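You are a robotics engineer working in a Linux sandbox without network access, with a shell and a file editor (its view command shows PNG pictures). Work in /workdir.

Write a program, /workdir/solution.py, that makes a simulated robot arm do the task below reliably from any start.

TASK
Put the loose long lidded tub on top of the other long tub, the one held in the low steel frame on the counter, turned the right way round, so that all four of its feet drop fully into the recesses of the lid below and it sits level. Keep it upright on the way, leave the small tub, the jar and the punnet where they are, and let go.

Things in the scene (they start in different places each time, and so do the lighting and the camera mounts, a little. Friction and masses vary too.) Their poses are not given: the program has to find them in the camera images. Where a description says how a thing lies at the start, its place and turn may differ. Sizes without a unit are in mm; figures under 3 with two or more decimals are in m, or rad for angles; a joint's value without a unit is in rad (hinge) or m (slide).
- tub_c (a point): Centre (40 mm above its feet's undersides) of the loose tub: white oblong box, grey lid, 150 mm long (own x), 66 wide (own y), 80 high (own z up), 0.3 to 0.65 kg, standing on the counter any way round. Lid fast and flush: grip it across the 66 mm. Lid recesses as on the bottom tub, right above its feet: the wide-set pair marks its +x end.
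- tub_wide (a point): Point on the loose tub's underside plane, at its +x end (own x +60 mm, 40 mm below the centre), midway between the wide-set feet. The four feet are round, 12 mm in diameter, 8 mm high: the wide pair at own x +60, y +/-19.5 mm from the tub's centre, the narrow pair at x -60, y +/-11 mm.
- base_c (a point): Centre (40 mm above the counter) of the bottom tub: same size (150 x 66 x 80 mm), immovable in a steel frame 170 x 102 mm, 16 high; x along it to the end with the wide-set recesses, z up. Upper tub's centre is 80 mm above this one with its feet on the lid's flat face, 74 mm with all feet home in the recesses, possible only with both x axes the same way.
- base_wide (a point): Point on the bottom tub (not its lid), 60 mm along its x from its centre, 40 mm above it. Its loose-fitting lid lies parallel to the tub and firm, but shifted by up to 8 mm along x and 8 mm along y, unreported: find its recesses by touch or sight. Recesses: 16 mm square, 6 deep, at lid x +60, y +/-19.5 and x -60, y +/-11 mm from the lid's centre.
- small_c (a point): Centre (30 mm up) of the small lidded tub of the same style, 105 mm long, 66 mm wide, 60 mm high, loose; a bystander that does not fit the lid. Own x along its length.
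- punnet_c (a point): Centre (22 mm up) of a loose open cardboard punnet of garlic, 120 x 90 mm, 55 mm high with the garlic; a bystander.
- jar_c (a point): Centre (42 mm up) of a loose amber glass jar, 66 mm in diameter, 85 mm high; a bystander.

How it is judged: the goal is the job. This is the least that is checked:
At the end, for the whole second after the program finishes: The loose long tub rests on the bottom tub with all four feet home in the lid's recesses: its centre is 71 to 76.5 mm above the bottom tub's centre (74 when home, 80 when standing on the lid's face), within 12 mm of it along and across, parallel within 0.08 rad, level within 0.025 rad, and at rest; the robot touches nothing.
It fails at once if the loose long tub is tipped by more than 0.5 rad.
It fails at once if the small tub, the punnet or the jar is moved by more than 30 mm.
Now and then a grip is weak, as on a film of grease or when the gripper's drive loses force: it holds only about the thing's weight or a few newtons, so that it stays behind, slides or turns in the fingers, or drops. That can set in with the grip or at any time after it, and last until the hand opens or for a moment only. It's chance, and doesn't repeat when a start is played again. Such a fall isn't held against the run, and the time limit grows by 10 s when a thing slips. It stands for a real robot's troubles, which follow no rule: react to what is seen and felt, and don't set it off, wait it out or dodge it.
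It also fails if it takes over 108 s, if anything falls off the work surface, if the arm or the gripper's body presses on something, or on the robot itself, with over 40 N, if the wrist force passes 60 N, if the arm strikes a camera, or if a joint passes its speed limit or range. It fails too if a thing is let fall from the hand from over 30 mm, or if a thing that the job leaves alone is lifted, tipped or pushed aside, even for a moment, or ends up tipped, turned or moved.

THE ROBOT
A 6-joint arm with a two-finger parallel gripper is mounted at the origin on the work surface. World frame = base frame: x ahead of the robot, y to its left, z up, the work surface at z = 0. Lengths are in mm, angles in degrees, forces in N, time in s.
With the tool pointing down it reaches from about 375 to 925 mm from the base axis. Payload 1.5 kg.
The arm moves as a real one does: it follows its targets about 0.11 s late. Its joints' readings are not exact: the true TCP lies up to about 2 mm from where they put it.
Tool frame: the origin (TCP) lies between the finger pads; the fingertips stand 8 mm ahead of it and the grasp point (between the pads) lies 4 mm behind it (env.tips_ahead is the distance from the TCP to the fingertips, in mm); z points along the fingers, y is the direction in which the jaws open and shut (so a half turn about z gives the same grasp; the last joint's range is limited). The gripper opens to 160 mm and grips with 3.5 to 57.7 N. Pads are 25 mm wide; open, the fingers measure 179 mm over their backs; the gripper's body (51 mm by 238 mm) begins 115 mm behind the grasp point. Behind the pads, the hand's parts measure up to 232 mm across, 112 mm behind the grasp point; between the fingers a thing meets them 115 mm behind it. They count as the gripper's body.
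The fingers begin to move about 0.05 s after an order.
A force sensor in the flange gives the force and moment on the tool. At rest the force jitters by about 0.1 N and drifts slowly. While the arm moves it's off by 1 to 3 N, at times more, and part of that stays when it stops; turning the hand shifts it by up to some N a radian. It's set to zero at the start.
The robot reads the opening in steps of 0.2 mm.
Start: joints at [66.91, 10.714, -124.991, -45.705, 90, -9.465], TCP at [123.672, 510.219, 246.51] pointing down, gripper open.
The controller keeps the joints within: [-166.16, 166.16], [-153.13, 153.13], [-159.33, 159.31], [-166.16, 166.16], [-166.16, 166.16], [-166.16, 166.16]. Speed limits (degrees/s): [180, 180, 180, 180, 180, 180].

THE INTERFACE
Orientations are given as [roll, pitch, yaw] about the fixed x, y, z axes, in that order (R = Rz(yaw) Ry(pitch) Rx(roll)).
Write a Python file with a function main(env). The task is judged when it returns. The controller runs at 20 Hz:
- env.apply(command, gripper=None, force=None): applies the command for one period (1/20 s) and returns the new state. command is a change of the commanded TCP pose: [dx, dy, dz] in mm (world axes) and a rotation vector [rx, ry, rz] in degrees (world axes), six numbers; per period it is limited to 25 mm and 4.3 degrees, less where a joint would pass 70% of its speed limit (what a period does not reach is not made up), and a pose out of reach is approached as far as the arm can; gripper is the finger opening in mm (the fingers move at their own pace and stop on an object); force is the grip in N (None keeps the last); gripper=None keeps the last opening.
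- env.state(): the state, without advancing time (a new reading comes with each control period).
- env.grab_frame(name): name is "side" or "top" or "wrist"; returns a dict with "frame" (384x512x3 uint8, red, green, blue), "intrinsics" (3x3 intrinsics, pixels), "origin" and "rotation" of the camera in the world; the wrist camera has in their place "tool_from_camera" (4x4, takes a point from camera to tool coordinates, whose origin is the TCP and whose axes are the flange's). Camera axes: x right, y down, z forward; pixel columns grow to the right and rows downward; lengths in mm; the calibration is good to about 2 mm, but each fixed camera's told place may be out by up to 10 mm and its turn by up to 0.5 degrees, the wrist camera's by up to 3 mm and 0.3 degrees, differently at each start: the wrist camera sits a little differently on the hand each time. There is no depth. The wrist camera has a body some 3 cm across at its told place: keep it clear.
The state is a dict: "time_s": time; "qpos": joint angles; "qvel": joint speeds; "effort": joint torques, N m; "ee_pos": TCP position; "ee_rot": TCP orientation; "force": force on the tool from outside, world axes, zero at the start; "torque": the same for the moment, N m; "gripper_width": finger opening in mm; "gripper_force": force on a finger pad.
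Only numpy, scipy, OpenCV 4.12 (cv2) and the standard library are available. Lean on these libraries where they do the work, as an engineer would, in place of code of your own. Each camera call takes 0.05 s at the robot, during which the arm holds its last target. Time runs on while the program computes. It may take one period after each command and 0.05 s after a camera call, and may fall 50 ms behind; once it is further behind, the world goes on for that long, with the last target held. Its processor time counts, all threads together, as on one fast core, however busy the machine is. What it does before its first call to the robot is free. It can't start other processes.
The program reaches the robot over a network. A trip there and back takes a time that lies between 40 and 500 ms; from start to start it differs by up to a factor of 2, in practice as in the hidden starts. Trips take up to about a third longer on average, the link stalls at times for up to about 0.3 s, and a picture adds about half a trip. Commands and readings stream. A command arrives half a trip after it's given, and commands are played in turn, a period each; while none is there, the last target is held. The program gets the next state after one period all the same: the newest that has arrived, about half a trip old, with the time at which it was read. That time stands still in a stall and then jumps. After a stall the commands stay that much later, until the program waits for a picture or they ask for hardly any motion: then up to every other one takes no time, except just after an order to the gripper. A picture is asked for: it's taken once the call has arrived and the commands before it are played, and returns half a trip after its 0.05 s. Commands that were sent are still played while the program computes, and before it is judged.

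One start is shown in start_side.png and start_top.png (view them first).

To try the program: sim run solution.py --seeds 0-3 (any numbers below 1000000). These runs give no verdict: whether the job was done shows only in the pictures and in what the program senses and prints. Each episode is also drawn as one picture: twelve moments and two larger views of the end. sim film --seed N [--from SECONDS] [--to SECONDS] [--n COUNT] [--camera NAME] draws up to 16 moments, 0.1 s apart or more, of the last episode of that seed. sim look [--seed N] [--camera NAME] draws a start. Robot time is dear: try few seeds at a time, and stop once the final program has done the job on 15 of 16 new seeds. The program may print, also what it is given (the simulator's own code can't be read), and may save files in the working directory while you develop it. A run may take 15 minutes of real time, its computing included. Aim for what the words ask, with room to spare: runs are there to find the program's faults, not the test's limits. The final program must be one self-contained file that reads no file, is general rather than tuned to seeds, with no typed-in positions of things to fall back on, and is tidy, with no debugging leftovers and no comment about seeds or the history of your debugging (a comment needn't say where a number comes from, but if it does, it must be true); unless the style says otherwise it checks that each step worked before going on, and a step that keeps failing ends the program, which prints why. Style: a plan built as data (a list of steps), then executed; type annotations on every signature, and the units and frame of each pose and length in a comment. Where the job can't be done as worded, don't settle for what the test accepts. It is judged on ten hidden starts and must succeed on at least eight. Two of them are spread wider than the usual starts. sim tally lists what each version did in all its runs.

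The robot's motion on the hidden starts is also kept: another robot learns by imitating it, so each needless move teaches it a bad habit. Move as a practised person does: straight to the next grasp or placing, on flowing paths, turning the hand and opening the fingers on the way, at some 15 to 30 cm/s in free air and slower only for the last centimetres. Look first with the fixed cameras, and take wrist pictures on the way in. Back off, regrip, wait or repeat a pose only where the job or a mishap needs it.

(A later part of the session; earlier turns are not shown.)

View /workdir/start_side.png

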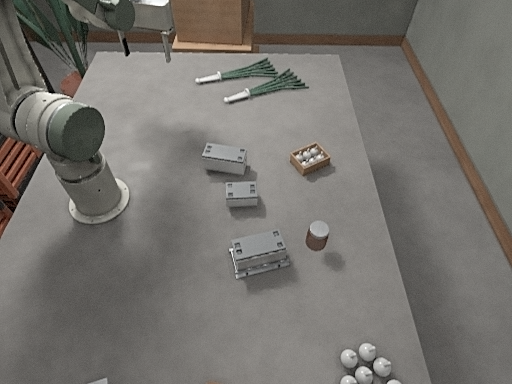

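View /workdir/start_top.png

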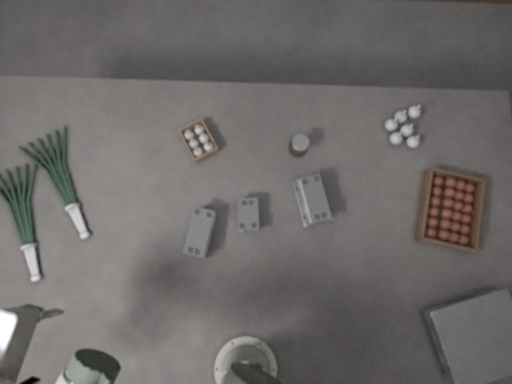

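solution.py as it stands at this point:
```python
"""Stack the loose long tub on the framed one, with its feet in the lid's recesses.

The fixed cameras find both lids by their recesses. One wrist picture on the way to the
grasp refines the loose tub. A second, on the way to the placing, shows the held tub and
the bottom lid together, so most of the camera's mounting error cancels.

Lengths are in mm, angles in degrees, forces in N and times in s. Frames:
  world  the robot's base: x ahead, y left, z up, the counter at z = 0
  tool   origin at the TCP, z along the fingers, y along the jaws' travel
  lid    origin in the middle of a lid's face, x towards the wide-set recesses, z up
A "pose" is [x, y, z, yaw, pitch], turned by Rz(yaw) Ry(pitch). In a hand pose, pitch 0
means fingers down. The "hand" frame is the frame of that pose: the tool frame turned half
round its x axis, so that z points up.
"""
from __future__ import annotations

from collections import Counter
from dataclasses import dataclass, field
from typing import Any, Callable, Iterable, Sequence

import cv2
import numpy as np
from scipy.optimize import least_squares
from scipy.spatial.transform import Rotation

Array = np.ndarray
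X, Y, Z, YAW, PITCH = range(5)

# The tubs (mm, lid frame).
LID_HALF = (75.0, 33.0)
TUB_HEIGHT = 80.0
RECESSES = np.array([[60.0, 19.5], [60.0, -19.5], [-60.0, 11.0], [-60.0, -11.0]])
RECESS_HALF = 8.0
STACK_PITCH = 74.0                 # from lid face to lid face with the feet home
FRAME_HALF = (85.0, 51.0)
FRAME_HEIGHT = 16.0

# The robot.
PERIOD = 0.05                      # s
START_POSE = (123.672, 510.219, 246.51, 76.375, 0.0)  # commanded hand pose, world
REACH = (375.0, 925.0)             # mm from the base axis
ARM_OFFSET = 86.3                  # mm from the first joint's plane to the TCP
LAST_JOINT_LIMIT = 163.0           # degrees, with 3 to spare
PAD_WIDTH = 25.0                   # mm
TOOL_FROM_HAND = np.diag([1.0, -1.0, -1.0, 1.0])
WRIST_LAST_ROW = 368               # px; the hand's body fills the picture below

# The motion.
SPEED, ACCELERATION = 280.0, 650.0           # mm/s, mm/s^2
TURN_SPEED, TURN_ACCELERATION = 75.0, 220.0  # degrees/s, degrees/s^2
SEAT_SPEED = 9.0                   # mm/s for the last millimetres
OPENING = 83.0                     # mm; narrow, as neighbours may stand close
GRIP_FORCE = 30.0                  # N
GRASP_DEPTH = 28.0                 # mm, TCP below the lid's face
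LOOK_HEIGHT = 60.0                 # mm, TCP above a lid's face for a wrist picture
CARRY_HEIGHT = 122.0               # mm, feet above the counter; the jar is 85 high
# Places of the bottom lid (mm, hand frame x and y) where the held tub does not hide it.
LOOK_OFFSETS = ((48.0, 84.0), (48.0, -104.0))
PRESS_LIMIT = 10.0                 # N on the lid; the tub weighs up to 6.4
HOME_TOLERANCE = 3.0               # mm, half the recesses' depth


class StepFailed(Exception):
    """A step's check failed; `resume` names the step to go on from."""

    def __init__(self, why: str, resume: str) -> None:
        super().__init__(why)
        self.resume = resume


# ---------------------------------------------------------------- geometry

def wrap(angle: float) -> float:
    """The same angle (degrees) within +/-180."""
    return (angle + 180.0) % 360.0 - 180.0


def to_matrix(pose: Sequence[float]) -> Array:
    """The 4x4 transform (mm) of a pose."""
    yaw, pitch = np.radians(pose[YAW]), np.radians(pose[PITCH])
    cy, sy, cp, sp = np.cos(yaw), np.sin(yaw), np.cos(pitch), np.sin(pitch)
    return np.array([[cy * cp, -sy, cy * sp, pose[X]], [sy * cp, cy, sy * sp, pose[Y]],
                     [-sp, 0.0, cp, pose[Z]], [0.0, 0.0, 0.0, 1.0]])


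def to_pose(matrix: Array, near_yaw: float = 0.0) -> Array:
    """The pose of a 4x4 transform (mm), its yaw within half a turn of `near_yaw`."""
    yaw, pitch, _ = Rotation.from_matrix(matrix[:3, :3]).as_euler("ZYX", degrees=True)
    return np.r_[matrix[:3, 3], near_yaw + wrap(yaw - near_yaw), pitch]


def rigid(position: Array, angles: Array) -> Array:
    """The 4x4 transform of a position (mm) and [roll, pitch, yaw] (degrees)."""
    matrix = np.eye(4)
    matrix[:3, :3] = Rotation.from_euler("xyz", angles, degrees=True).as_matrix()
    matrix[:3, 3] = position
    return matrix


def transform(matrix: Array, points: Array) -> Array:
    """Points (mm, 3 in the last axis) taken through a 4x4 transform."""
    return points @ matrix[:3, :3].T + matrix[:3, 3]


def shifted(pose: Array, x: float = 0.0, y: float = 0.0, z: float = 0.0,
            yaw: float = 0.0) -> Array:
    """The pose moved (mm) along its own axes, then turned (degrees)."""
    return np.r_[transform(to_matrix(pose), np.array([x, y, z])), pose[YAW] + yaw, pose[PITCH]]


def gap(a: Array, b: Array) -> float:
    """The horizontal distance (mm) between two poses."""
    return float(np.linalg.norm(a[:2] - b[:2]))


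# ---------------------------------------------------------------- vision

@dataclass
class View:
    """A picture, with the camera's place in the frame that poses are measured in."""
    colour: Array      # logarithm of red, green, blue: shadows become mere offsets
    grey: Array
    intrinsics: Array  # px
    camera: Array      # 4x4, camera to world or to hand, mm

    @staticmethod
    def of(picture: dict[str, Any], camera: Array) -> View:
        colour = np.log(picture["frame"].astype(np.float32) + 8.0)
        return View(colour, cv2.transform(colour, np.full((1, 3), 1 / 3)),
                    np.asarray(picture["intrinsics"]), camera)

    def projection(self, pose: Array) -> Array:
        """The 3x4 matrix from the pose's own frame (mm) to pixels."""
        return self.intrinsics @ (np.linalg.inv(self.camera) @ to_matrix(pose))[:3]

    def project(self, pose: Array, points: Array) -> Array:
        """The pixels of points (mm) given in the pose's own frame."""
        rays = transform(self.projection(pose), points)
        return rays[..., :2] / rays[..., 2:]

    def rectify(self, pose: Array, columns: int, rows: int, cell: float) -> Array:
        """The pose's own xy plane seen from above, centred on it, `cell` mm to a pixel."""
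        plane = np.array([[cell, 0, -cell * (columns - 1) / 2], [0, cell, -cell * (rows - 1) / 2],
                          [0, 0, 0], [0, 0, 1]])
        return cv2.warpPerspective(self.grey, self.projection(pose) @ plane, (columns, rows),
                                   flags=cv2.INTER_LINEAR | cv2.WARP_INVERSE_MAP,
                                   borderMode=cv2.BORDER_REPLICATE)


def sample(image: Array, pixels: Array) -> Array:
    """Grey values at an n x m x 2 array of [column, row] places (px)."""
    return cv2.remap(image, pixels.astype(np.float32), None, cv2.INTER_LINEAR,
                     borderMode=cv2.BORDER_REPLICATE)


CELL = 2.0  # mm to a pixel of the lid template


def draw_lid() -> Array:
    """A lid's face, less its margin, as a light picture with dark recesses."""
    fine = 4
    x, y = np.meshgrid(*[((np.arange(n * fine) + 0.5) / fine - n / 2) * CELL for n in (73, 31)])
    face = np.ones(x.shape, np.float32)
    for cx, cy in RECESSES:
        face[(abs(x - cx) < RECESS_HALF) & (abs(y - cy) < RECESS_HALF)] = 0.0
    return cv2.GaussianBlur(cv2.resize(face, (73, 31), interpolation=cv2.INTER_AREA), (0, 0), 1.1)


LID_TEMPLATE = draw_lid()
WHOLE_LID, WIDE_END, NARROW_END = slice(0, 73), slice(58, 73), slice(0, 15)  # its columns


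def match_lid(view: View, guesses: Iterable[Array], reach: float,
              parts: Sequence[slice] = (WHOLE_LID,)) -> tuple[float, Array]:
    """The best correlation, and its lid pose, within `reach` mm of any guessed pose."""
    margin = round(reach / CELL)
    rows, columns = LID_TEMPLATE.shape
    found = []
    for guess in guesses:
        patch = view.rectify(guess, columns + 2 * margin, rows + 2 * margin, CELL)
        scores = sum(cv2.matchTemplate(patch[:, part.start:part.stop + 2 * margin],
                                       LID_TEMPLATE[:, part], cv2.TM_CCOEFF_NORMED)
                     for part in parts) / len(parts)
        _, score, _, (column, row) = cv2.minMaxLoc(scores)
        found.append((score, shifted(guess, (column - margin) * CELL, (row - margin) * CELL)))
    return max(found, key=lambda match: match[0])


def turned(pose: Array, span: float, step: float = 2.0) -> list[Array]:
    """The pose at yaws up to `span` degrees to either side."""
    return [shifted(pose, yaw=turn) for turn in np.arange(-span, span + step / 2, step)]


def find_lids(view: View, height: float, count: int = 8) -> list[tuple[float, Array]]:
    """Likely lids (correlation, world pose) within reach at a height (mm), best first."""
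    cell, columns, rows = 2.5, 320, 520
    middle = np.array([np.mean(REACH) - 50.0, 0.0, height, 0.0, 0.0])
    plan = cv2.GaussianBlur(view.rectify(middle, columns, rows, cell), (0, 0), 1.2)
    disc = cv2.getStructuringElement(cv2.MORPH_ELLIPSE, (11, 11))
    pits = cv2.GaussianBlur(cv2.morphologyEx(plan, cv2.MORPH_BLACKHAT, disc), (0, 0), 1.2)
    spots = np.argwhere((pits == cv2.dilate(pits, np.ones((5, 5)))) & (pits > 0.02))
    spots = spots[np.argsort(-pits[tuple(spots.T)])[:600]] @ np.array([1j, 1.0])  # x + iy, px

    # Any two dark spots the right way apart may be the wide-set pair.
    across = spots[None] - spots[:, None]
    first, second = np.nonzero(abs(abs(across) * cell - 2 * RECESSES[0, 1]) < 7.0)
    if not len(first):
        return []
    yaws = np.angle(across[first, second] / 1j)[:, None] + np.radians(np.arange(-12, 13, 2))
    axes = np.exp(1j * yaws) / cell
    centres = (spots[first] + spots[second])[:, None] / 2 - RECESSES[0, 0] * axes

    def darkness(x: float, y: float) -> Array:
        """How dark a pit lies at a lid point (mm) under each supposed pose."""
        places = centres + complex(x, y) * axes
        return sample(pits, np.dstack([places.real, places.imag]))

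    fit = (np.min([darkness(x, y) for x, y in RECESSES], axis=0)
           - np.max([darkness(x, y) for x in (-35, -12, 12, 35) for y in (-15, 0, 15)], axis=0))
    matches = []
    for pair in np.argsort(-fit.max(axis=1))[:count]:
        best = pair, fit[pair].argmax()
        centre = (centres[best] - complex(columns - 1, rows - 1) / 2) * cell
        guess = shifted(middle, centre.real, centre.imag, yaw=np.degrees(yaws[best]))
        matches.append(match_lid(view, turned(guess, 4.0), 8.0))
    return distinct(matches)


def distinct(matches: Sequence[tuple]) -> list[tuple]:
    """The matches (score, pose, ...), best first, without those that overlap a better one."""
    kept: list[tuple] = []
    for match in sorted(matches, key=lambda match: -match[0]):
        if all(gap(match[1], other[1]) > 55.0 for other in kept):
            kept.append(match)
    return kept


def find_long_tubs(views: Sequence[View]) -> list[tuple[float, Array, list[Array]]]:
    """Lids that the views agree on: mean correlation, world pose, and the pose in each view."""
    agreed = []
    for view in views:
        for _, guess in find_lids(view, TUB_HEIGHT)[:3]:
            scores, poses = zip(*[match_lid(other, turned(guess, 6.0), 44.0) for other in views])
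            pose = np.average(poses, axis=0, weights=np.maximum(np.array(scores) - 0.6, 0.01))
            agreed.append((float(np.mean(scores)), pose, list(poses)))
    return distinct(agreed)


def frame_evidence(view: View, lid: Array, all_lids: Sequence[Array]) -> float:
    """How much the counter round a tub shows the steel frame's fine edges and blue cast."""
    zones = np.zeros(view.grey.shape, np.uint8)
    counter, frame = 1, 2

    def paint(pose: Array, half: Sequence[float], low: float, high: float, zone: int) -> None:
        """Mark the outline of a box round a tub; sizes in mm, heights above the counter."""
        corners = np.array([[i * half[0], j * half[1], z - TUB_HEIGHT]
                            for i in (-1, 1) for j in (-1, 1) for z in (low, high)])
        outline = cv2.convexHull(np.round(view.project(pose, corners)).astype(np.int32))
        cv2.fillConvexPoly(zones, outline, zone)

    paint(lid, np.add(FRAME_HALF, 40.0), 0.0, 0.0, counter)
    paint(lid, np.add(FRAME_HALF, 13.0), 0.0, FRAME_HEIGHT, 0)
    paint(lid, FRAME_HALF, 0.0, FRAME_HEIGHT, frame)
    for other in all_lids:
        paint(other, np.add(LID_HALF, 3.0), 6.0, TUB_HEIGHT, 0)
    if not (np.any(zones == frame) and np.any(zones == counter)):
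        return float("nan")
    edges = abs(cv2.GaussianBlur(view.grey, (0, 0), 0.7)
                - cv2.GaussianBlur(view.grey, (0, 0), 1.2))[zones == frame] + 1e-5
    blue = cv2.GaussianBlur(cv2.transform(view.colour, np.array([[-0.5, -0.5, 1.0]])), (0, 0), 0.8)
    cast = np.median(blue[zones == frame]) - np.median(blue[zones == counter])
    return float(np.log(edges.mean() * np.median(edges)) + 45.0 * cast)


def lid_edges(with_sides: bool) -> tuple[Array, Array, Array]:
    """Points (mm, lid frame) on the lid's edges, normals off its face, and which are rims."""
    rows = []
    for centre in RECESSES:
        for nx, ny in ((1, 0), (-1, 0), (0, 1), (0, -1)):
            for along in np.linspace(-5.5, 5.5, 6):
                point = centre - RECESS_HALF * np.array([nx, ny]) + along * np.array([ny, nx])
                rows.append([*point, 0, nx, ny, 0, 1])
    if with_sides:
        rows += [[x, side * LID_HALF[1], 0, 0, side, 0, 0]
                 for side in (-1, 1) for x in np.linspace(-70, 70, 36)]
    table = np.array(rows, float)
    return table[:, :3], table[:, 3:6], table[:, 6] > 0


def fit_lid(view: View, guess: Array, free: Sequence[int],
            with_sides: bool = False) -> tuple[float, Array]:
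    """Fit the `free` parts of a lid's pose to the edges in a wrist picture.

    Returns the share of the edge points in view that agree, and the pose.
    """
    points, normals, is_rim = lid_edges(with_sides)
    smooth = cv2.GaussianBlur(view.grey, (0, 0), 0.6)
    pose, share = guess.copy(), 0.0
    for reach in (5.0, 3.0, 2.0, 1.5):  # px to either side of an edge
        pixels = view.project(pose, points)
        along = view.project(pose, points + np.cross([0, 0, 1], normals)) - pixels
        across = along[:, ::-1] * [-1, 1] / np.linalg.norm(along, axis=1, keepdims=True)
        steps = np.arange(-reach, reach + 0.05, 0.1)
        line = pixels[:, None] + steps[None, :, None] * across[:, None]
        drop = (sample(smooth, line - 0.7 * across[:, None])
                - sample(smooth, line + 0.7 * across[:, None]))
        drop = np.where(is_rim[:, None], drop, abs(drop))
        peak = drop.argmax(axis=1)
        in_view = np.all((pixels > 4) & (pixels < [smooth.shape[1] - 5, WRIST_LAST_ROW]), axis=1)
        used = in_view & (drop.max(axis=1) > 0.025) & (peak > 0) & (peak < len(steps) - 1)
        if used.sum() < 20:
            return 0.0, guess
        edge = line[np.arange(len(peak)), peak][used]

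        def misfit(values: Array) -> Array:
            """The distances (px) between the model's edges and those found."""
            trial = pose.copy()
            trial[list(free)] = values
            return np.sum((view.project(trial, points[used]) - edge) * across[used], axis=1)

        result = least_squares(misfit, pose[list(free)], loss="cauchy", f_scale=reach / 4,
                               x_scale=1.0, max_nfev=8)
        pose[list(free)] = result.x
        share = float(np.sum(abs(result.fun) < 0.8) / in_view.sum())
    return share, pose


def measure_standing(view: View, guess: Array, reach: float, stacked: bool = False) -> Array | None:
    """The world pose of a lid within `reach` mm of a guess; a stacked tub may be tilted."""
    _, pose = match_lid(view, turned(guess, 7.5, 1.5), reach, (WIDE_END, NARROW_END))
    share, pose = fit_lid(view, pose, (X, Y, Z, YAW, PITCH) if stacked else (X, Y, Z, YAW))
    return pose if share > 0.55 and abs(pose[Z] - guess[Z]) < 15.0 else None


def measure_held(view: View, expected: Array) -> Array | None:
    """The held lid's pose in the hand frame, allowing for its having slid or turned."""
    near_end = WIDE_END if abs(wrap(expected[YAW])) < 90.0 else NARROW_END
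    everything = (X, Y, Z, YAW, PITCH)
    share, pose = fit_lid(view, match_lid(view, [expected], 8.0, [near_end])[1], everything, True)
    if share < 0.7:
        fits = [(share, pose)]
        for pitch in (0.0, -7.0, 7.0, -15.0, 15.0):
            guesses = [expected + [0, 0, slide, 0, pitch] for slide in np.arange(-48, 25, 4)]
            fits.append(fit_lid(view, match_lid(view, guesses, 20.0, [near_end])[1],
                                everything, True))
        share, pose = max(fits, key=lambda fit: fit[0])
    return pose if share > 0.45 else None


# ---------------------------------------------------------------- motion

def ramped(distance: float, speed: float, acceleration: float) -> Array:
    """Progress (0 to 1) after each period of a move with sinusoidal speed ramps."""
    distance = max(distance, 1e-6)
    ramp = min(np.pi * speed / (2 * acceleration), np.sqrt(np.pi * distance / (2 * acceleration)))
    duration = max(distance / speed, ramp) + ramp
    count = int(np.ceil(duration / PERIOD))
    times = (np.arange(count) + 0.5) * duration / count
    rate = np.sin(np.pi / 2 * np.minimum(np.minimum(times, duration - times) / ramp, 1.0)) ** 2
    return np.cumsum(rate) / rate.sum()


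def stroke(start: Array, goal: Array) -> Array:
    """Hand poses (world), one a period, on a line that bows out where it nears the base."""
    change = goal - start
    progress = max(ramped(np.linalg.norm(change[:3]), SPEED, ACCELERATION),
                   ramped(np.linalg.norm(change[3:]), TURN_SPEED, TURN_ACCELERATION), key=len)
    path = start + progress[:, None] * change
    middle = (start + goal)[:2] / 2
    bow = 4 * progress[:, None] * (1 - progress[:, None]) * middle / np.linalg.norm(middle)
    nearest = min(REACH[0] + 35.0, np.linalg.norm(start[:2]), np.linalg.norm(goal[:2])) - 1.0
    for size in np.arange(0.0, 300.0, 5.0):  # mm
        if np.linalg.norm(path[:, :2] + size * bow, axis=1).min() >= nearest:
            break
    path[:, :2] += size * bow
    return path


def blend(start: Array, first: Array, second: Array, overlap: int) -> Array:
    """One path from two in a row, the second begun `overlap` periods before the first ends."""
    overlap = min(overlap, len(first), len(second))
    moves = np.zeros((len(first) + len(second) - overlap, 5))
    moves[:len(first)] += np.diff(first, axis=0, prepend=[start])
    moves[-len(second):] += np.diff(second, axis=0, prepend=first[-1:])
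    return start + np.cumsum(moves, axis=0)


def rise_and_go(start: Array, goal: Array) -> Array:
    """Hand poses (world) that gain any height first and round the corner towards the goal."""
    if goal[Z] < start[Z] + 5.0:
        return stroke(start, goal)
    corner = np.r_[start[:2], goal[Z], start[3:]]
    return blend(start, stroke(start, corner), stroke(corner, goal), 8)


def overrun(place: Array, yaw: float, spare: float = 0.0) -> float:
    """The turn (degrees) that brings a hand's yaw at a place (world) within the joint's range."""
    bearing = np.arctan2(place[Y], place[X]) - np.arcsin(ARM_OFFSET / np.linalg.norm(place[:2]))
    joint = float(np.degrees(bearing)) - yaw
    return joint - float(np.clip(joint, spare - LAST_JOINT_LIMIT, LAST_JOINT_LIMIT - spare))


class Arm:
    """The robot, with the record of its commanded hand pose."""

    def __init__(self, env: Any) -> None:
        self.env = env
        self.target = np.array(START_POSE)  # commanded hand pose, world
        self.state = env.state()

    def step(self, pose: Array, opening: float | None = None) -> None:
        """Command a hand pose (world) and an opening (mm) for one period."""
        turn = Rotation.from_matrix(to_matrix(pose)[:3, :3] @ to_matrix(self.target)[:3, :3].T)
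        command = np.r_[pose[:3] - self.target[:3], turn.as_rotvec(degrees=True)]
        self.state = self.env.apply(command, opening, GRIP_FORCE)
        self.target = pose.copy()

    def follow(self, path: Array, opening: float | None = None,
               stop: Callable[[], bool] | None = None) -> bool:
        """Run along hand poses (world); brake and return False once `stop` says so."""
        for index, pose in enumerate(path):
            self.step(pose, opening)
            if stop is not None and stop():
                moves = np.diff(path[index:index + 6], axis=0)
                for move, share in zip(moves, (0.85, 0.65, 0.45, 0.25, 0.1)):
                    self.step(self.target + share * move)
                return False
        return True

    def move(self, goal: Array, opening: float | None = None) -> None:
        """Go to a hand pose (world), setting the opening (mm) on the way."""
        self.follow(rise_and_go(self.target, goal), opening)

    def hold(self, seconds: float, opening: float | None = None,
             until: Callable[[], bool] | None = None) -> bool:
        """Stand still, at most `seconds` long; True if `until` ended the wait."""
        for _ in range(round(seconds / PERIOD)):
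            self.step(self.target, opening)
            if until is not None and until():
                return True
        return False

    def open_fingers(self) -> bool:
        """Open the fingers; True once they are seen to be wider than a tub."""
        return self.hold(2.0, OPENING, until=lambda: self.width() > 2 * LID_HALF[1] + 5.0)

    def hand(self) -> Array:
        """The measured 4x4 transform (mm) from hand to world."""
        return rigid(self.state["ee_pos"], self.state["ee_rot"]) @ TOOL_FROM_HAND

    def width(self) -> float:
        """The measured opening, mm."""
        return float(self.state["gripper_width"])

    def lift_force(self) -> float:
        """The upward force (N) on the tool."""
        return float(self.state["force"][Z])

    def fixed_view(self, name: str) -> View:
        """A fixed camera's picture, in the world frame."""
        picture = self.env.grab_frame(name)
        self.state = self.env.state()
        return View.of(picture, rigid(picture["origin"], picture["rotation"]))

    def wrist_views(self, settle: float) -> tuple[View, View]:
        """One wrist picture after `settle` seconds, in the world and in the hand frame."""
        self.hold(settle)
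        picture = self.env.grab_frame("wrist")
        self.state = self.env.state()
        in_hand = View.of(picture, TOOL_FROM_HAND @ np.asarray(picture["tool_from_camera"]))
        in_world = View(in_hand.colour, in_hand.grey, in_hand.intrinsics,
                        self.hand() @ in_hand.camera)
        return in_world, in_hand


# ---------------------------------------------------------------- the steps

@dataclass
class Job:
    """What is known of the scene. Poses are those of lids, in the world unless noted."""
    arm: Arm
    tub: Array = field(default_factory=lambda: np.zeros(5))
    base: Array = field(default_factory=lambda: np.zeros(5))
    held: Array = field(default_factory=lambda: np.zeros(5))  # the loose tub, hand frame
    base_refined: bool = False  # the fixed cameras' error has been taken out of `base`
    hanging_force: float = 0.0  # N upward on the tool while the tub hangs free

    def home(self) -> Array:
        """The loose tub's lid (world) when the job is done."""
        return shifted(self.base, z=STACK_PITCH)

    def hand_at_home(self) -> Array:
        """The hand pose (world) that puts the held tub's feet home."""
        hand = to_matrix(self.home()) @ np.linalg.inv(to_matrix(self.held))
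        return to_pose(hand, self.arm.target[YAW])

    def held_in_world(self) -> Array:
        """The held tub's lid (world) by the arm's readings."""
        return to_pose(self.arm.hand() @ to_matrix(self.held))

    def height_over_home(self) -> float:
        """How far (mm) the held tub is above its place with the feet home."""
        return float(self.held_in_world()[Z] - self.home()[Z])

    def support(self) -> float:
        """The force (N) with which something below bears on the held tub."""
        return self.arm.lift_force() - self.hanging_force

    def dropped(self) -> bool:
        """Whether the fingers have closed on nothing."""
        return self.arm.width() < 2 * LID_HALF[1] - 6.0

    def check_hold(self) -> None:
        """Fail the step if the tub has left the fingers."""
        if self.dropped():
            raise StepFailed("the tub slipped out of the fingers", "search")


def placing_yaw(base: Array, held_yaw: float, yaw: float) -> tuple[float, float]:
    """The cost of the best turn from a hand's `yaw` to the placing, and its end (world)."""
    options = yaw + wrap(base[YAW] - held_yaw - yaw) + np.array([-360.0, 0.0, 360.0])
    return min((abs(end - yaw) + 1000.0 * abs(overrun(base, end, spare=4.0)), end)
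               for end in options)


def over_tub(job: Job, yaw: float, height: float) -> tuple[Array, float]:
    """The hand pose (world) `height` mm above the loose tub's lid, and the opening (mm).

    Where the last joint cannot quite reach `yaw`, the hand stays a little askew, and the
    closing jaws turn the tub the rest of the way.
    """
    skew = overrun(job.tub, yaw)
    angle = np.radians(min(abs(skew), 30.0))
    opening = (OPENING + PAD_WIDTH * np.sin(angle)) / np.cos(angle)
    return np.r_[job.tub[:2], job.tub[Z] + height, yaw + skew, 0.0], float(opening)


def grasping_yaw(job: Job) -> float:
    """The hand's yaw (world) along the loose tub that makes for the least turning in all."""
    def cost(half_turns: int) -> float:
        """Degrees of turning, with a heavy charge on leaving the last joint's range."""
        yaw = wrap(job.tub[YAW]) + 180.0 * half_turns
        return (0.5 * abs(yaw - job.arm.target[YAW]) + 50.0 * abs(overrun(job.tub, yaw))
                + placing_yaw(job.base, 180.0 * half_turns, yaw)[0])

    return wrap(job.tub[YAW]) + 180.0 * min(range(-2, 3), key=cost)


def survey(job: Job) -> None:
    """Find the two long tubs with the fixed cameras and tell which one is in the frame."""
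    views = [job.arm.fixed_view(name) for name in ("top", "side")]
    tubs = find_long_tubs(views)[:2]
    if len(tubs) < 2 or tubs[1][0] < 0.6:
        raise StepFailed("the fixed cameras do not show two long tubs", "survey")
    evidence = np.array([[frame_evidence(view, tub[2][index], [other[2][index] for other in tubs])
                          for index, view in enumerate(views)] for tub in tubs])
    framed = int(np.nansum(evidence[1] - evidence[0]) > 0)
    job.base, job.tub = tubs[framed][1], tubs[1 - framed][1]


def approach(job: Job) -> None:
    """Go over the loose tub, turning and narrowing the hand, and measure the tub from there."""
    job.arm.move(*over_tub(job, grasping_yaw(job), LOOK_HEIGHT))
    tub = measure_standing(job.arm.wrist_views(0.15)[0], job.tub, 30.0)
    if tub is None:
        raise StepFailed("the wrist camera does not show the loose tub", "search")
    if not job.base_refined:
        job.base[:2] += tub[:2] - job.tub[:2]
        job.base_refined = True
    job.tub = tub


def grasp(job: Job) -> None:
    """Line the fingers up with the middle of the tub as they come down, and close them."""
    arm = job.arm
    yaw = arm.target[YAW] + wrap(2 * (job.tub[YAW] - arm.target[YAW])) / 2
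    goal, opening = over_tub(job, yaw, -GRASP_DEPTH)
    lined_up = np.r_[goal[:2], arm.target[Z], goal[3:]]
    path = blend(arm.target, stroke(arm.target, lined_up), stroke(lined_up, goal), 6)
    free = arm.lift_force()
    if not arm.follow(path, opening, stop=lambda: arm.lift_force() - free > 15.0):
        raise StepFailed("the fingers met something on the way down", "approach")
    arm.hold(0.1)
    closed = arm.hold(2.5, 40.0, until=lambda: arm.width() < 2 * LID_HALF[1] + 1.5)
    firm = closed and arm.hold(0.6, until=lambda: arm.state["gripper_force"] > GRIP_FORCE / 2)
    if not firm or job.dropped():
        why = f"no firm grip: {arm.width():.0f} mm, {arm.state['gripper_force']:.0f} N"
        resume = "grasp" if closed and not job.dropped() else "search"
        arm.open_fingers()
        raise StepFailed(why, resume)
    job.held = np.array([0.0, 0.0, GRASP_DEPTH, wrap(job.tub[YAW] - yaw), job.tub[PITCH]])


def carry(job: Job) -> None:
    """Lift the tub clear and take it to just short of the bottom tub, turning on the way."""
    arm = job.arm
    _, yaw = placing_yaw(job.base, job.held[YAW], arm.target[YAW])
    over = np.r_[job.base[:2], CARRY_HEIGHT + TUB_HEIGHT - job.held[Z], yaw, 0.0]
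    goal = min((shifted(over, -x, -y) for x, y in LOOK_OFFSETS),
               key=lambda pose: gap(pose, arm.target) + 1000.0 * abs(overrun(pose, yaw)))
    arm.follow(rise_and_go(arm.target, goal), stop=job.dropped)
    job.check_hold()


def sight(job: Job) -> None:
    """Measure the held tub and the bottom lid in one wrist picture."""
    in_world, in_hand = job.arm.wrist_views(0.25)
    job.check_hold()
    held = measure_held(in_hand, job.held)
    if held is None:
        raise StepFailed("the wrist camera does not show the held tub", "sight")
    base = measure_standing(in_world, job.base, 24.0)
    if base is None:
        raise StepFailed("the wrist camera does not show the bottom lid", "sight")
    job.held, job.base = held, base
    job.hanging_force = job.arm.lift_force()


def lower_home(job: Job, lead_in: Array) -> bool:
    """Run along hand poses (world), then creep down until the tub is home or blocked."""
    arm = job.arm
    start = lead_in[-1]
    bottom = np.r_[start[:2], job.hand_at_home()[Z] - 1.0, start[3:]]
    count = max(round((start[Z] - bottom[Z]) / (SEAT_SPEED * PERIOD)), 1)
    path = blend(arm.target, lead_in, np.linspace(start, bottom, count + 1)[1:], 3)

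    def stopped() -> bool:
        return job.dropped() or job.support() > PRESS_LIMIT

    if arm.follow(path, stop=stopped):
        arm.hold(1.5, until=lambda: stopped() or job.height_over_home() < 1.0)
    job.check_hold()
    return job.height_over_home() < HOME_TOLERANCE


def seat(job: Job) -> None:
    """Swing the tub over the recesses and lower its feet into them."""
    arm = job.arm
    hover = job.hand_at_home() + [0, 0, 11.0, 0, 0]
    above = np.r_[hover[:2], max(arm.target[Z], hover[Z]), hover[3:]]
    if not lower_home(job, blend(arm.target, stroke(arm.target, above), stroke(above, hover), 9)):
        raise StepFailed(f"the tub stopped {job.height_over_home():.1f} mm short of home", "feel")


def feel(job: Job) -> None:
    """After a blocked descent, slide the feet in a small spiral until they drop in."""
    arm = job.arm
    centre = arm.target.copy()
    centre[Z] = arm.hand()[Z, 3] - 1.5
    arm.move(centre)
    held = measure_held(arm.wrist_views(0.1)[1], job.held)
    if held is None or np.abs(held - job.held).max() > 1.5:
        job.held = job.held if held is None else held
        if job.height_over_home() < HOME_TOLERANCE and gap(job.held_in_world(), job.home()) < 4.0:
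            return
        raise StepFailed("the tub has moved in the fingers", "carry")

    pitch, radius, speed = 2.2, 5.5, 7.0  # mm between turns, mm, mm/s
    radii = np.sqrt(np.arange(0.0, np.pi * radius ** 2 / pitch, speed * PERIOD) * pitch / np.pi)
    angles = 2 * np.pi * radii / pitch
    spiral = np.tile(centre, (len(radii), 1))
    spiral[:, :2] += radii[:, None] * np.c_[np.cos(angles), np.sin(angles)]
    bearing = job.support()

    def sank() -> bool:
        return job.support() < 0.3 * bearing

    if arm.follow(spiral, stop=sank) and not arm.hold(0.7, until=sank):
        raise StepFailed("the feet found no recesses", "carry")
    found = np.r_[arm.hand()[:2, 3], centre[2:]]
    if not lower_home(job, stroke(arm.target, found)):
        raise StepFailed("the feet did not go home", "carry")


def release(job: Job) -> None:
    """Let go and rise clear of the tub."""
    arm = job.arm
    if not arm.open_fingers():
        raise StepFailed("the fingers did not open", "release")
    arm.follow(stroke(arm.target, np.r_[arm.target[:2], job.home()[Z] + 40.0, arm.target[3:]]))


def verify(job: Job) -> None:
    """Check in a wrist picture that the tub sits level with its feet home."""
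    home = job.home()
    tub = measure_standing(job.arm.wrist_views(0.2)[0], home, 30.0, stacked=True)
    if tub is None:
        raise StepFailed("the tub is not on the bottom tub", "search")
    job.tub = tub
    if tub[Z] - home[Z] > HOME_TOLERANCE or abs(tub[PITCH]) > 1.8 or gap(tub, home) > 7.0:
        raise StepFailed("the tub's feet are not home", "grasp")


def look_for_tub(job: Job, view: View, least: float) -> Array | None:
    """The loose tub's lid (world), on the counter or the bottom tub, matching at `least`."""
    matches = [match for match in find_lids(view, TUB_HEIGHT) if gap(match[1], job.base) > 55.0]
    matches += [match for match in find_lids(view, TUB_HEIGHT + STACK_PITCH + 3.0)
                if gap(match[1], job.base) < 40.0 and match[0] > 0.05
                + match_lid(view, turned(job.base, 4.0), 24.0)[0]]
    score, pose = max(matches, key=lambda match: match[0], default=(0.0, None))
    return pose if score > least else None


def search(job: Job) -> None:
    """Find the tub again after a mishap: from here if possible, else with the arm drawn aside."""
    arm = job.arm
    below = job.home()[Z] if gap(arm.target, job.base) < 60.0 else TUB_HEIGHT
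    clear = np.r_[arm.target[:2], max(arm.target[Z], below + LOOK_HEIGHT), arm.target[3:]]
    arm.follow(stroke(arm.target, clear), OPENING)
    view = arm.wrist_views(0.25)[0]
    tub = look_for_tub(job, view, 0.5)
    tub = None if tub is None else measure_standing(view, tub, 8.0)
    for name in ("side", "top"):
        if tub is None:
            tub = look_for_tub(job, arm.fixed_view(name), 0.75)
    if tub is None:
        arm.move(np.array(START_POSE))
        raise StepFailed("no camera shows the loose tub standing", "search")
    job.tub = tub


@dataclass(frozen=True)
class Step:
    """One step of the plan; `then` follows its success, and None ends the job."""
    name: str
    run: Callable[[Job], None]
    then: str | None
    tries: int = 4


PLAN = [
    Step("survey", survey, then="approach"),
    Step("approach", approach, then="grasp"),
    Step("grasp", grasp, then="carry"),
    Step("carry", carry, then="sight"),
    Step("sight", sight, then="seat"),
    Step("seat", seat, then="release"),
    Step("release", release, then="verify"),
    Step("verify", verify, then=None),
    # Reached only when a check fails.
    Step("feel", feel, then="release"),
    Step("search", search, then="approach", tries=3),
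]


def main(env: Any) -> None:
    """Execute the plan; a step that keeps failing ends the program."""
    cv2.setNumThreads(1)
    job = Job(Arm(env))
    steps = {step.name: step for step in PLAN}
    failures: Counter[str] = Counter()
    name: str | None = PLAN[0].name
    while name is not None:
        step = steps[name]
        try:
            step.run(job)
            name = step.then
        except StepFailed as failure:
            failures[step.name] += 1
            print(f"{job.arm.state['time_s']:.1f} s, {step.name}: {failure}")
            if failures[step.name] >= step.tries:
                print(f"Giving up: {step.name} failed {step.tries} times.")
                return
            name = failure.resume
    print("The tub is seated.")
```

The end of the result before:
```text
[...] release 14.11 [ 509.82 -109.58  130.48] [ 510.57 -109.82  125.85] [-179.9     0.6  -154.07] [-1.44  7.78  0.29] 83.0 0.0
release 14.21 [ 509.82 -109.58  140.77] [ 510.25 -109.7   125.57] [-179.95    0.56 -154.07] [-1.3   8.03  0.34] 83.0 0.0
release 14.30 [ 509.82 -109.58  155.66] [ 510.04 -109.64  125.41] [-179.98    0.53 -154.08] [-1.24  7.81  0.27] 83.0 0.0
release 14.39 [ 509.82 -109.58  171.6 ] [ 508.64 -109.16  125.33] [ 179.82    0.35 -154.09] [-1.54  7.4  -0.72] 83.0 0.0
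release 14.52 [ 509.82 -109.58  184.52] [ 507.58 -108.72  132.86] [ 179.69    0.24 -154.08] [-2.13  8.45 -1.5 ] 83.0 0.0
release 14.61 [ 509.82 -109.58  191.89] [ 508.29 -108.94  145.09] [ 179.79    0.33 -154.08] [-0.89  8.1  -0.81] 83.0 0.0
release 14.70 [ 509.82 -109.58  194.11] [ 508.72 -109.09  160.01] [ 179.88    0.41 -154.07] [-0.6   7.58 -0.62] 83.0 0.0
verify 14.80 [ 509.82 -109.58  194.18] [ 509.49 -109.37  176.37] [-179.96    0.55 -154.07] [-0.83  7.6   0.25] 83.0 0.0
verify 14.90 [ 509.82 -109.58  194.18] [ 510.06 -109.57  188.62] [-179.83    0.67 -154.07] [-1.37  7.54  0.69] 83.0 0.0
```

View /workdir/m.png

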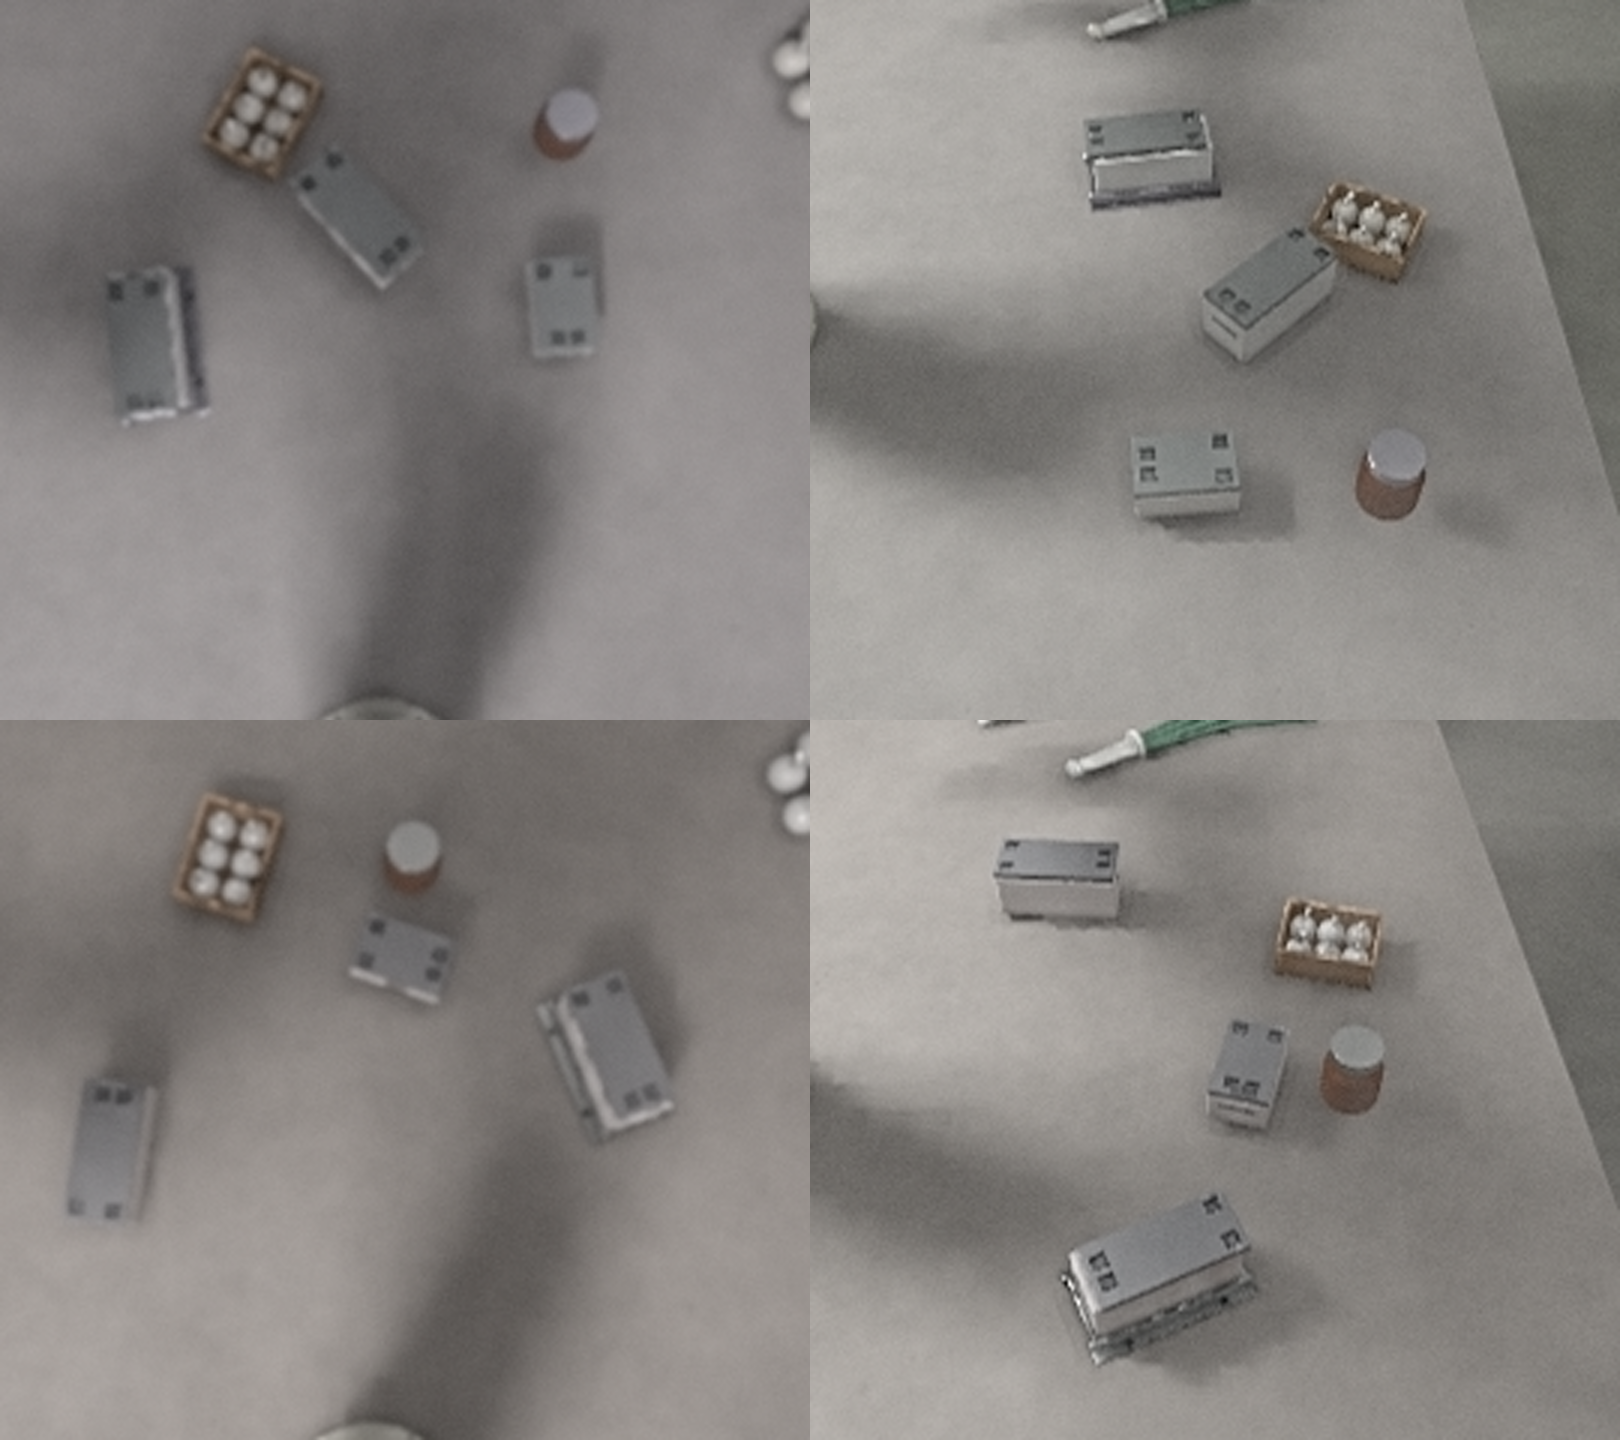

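```bash
cd /workdir; python3 - <<'E'
s=open('solution.py').read()
s=s.replace('''        patch = view.rectify(guess, columns + 2 * margin, rows + 2 * margin, CELL)
''','''        patch = view.rectify(guess, columns + 2 * margin, rows + 2 * margin, CELL)
        patch -= cv2.morphologyEx(patch, cv2.MORPH_CLOSE, np.ones((1, 15)))  # gloss, shadow
''')
s=s.replace('''        share, pose = max(fits, key=lambda fit: fit[0])
''','''        share, pose = max(fits, key=lambda fit: fit[0])
    if abs(pose[PITCH] - expected[PITCH]) < 0.9:  # degrees; no more than the fit's own noise
        share, pose = fit_lid(view, np.r_[pose[:PITCH], expected[PITCH]], (X, Y, Z, YAW), True)
''')
s=s.replace("job.hand_at_home()[Z] - 1.0","job.hand_at_home()[Z]").replace("job.height_over_home() < 1.0)","job.height_over_home() < 1.8)")
open('solution.py','w').write(s)
open('/workdir/solwide.py','w').write(s.replace('44.0) for other','76.0) for other'))
E
python3 t1w.py | grep -v cpu
```

```text
2 tub (0.71, (0.875, array([535.75, -65.14,  80.26, -47.14,   0.  ])))
3 tub (0.76, (0.9270833333333334, array([535.05, -65.58,  80.29, -47.09,   0.  ])))
5 held (0.8240740740740741, array([-4.85, -0.48, 26.89,  0.14,  0.48]))
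6 held (0.8888888888888888, array([-4.65, -0.5 , 26.61,  0.18,  0.14]))
7 base (0.62, (0.8229166666666666, array([ 536.33, -276.4 ,   80.04,  -27.62,    0.  ])))
7 held (0.9259259259259259, array([-4.63, -0.55, 26.76,  0.22, -0.19]))
8 base (0.75, (0.8854166666666666, array([ 535.92, -276.92,   80.51,  -27.5 ,    0.  ])))
8 held (0.8425925925925926, array([-4.66, -0.51, 26.76,  0.22,  0.06]))
9 held (0.9074074074074074, array([-4.64, -0.54, 26.67,  0.22, -0.13]))
10 held (0.8981481481481481, array([-4.62, -0.57, 26.64,  0.22, -0.15]))
12 held (0.8796296296296297, array([-4.5 , -0.51, 26.82,  0.18,  0.66]))
13 top (0.76, (0.875, array([ 540.82, -275.28,  161.61,  -27.94,    0.  ])))
5 [ 0.91  0.67  7.76 12.    0.07] [1.96 5.8 ]
15 [ 0.9   0.65  5.06 26.78  0.08] [-1.91 -3.15]
21 [ 0.88  0.69  7.57 23.02  0.08] [2.44 5.13]
33 [ 0.9   0.67  8.87 16.93  0.07] [5.2  3.67]
59 [0.92 0.55 2.09 9.59 0.08] [1.62 0.47]
62 [ 0.88  0.66  6.91 11.6   0.08] [3.78 3.13]
64 [ 0.9   0.65  7.5  11.98  0.08] [3.11 4.38]
70 [ 0.91  0.66  5.15 24.85  0.08] [-2.71 -2.44]
110 [0.92 0.69 6.51 0.   0.07] [3.5  3.01]
[0.83 0.49 2.09 0.   0.07] [ 0.93  0.69 12.12 29.74  0.08]
```

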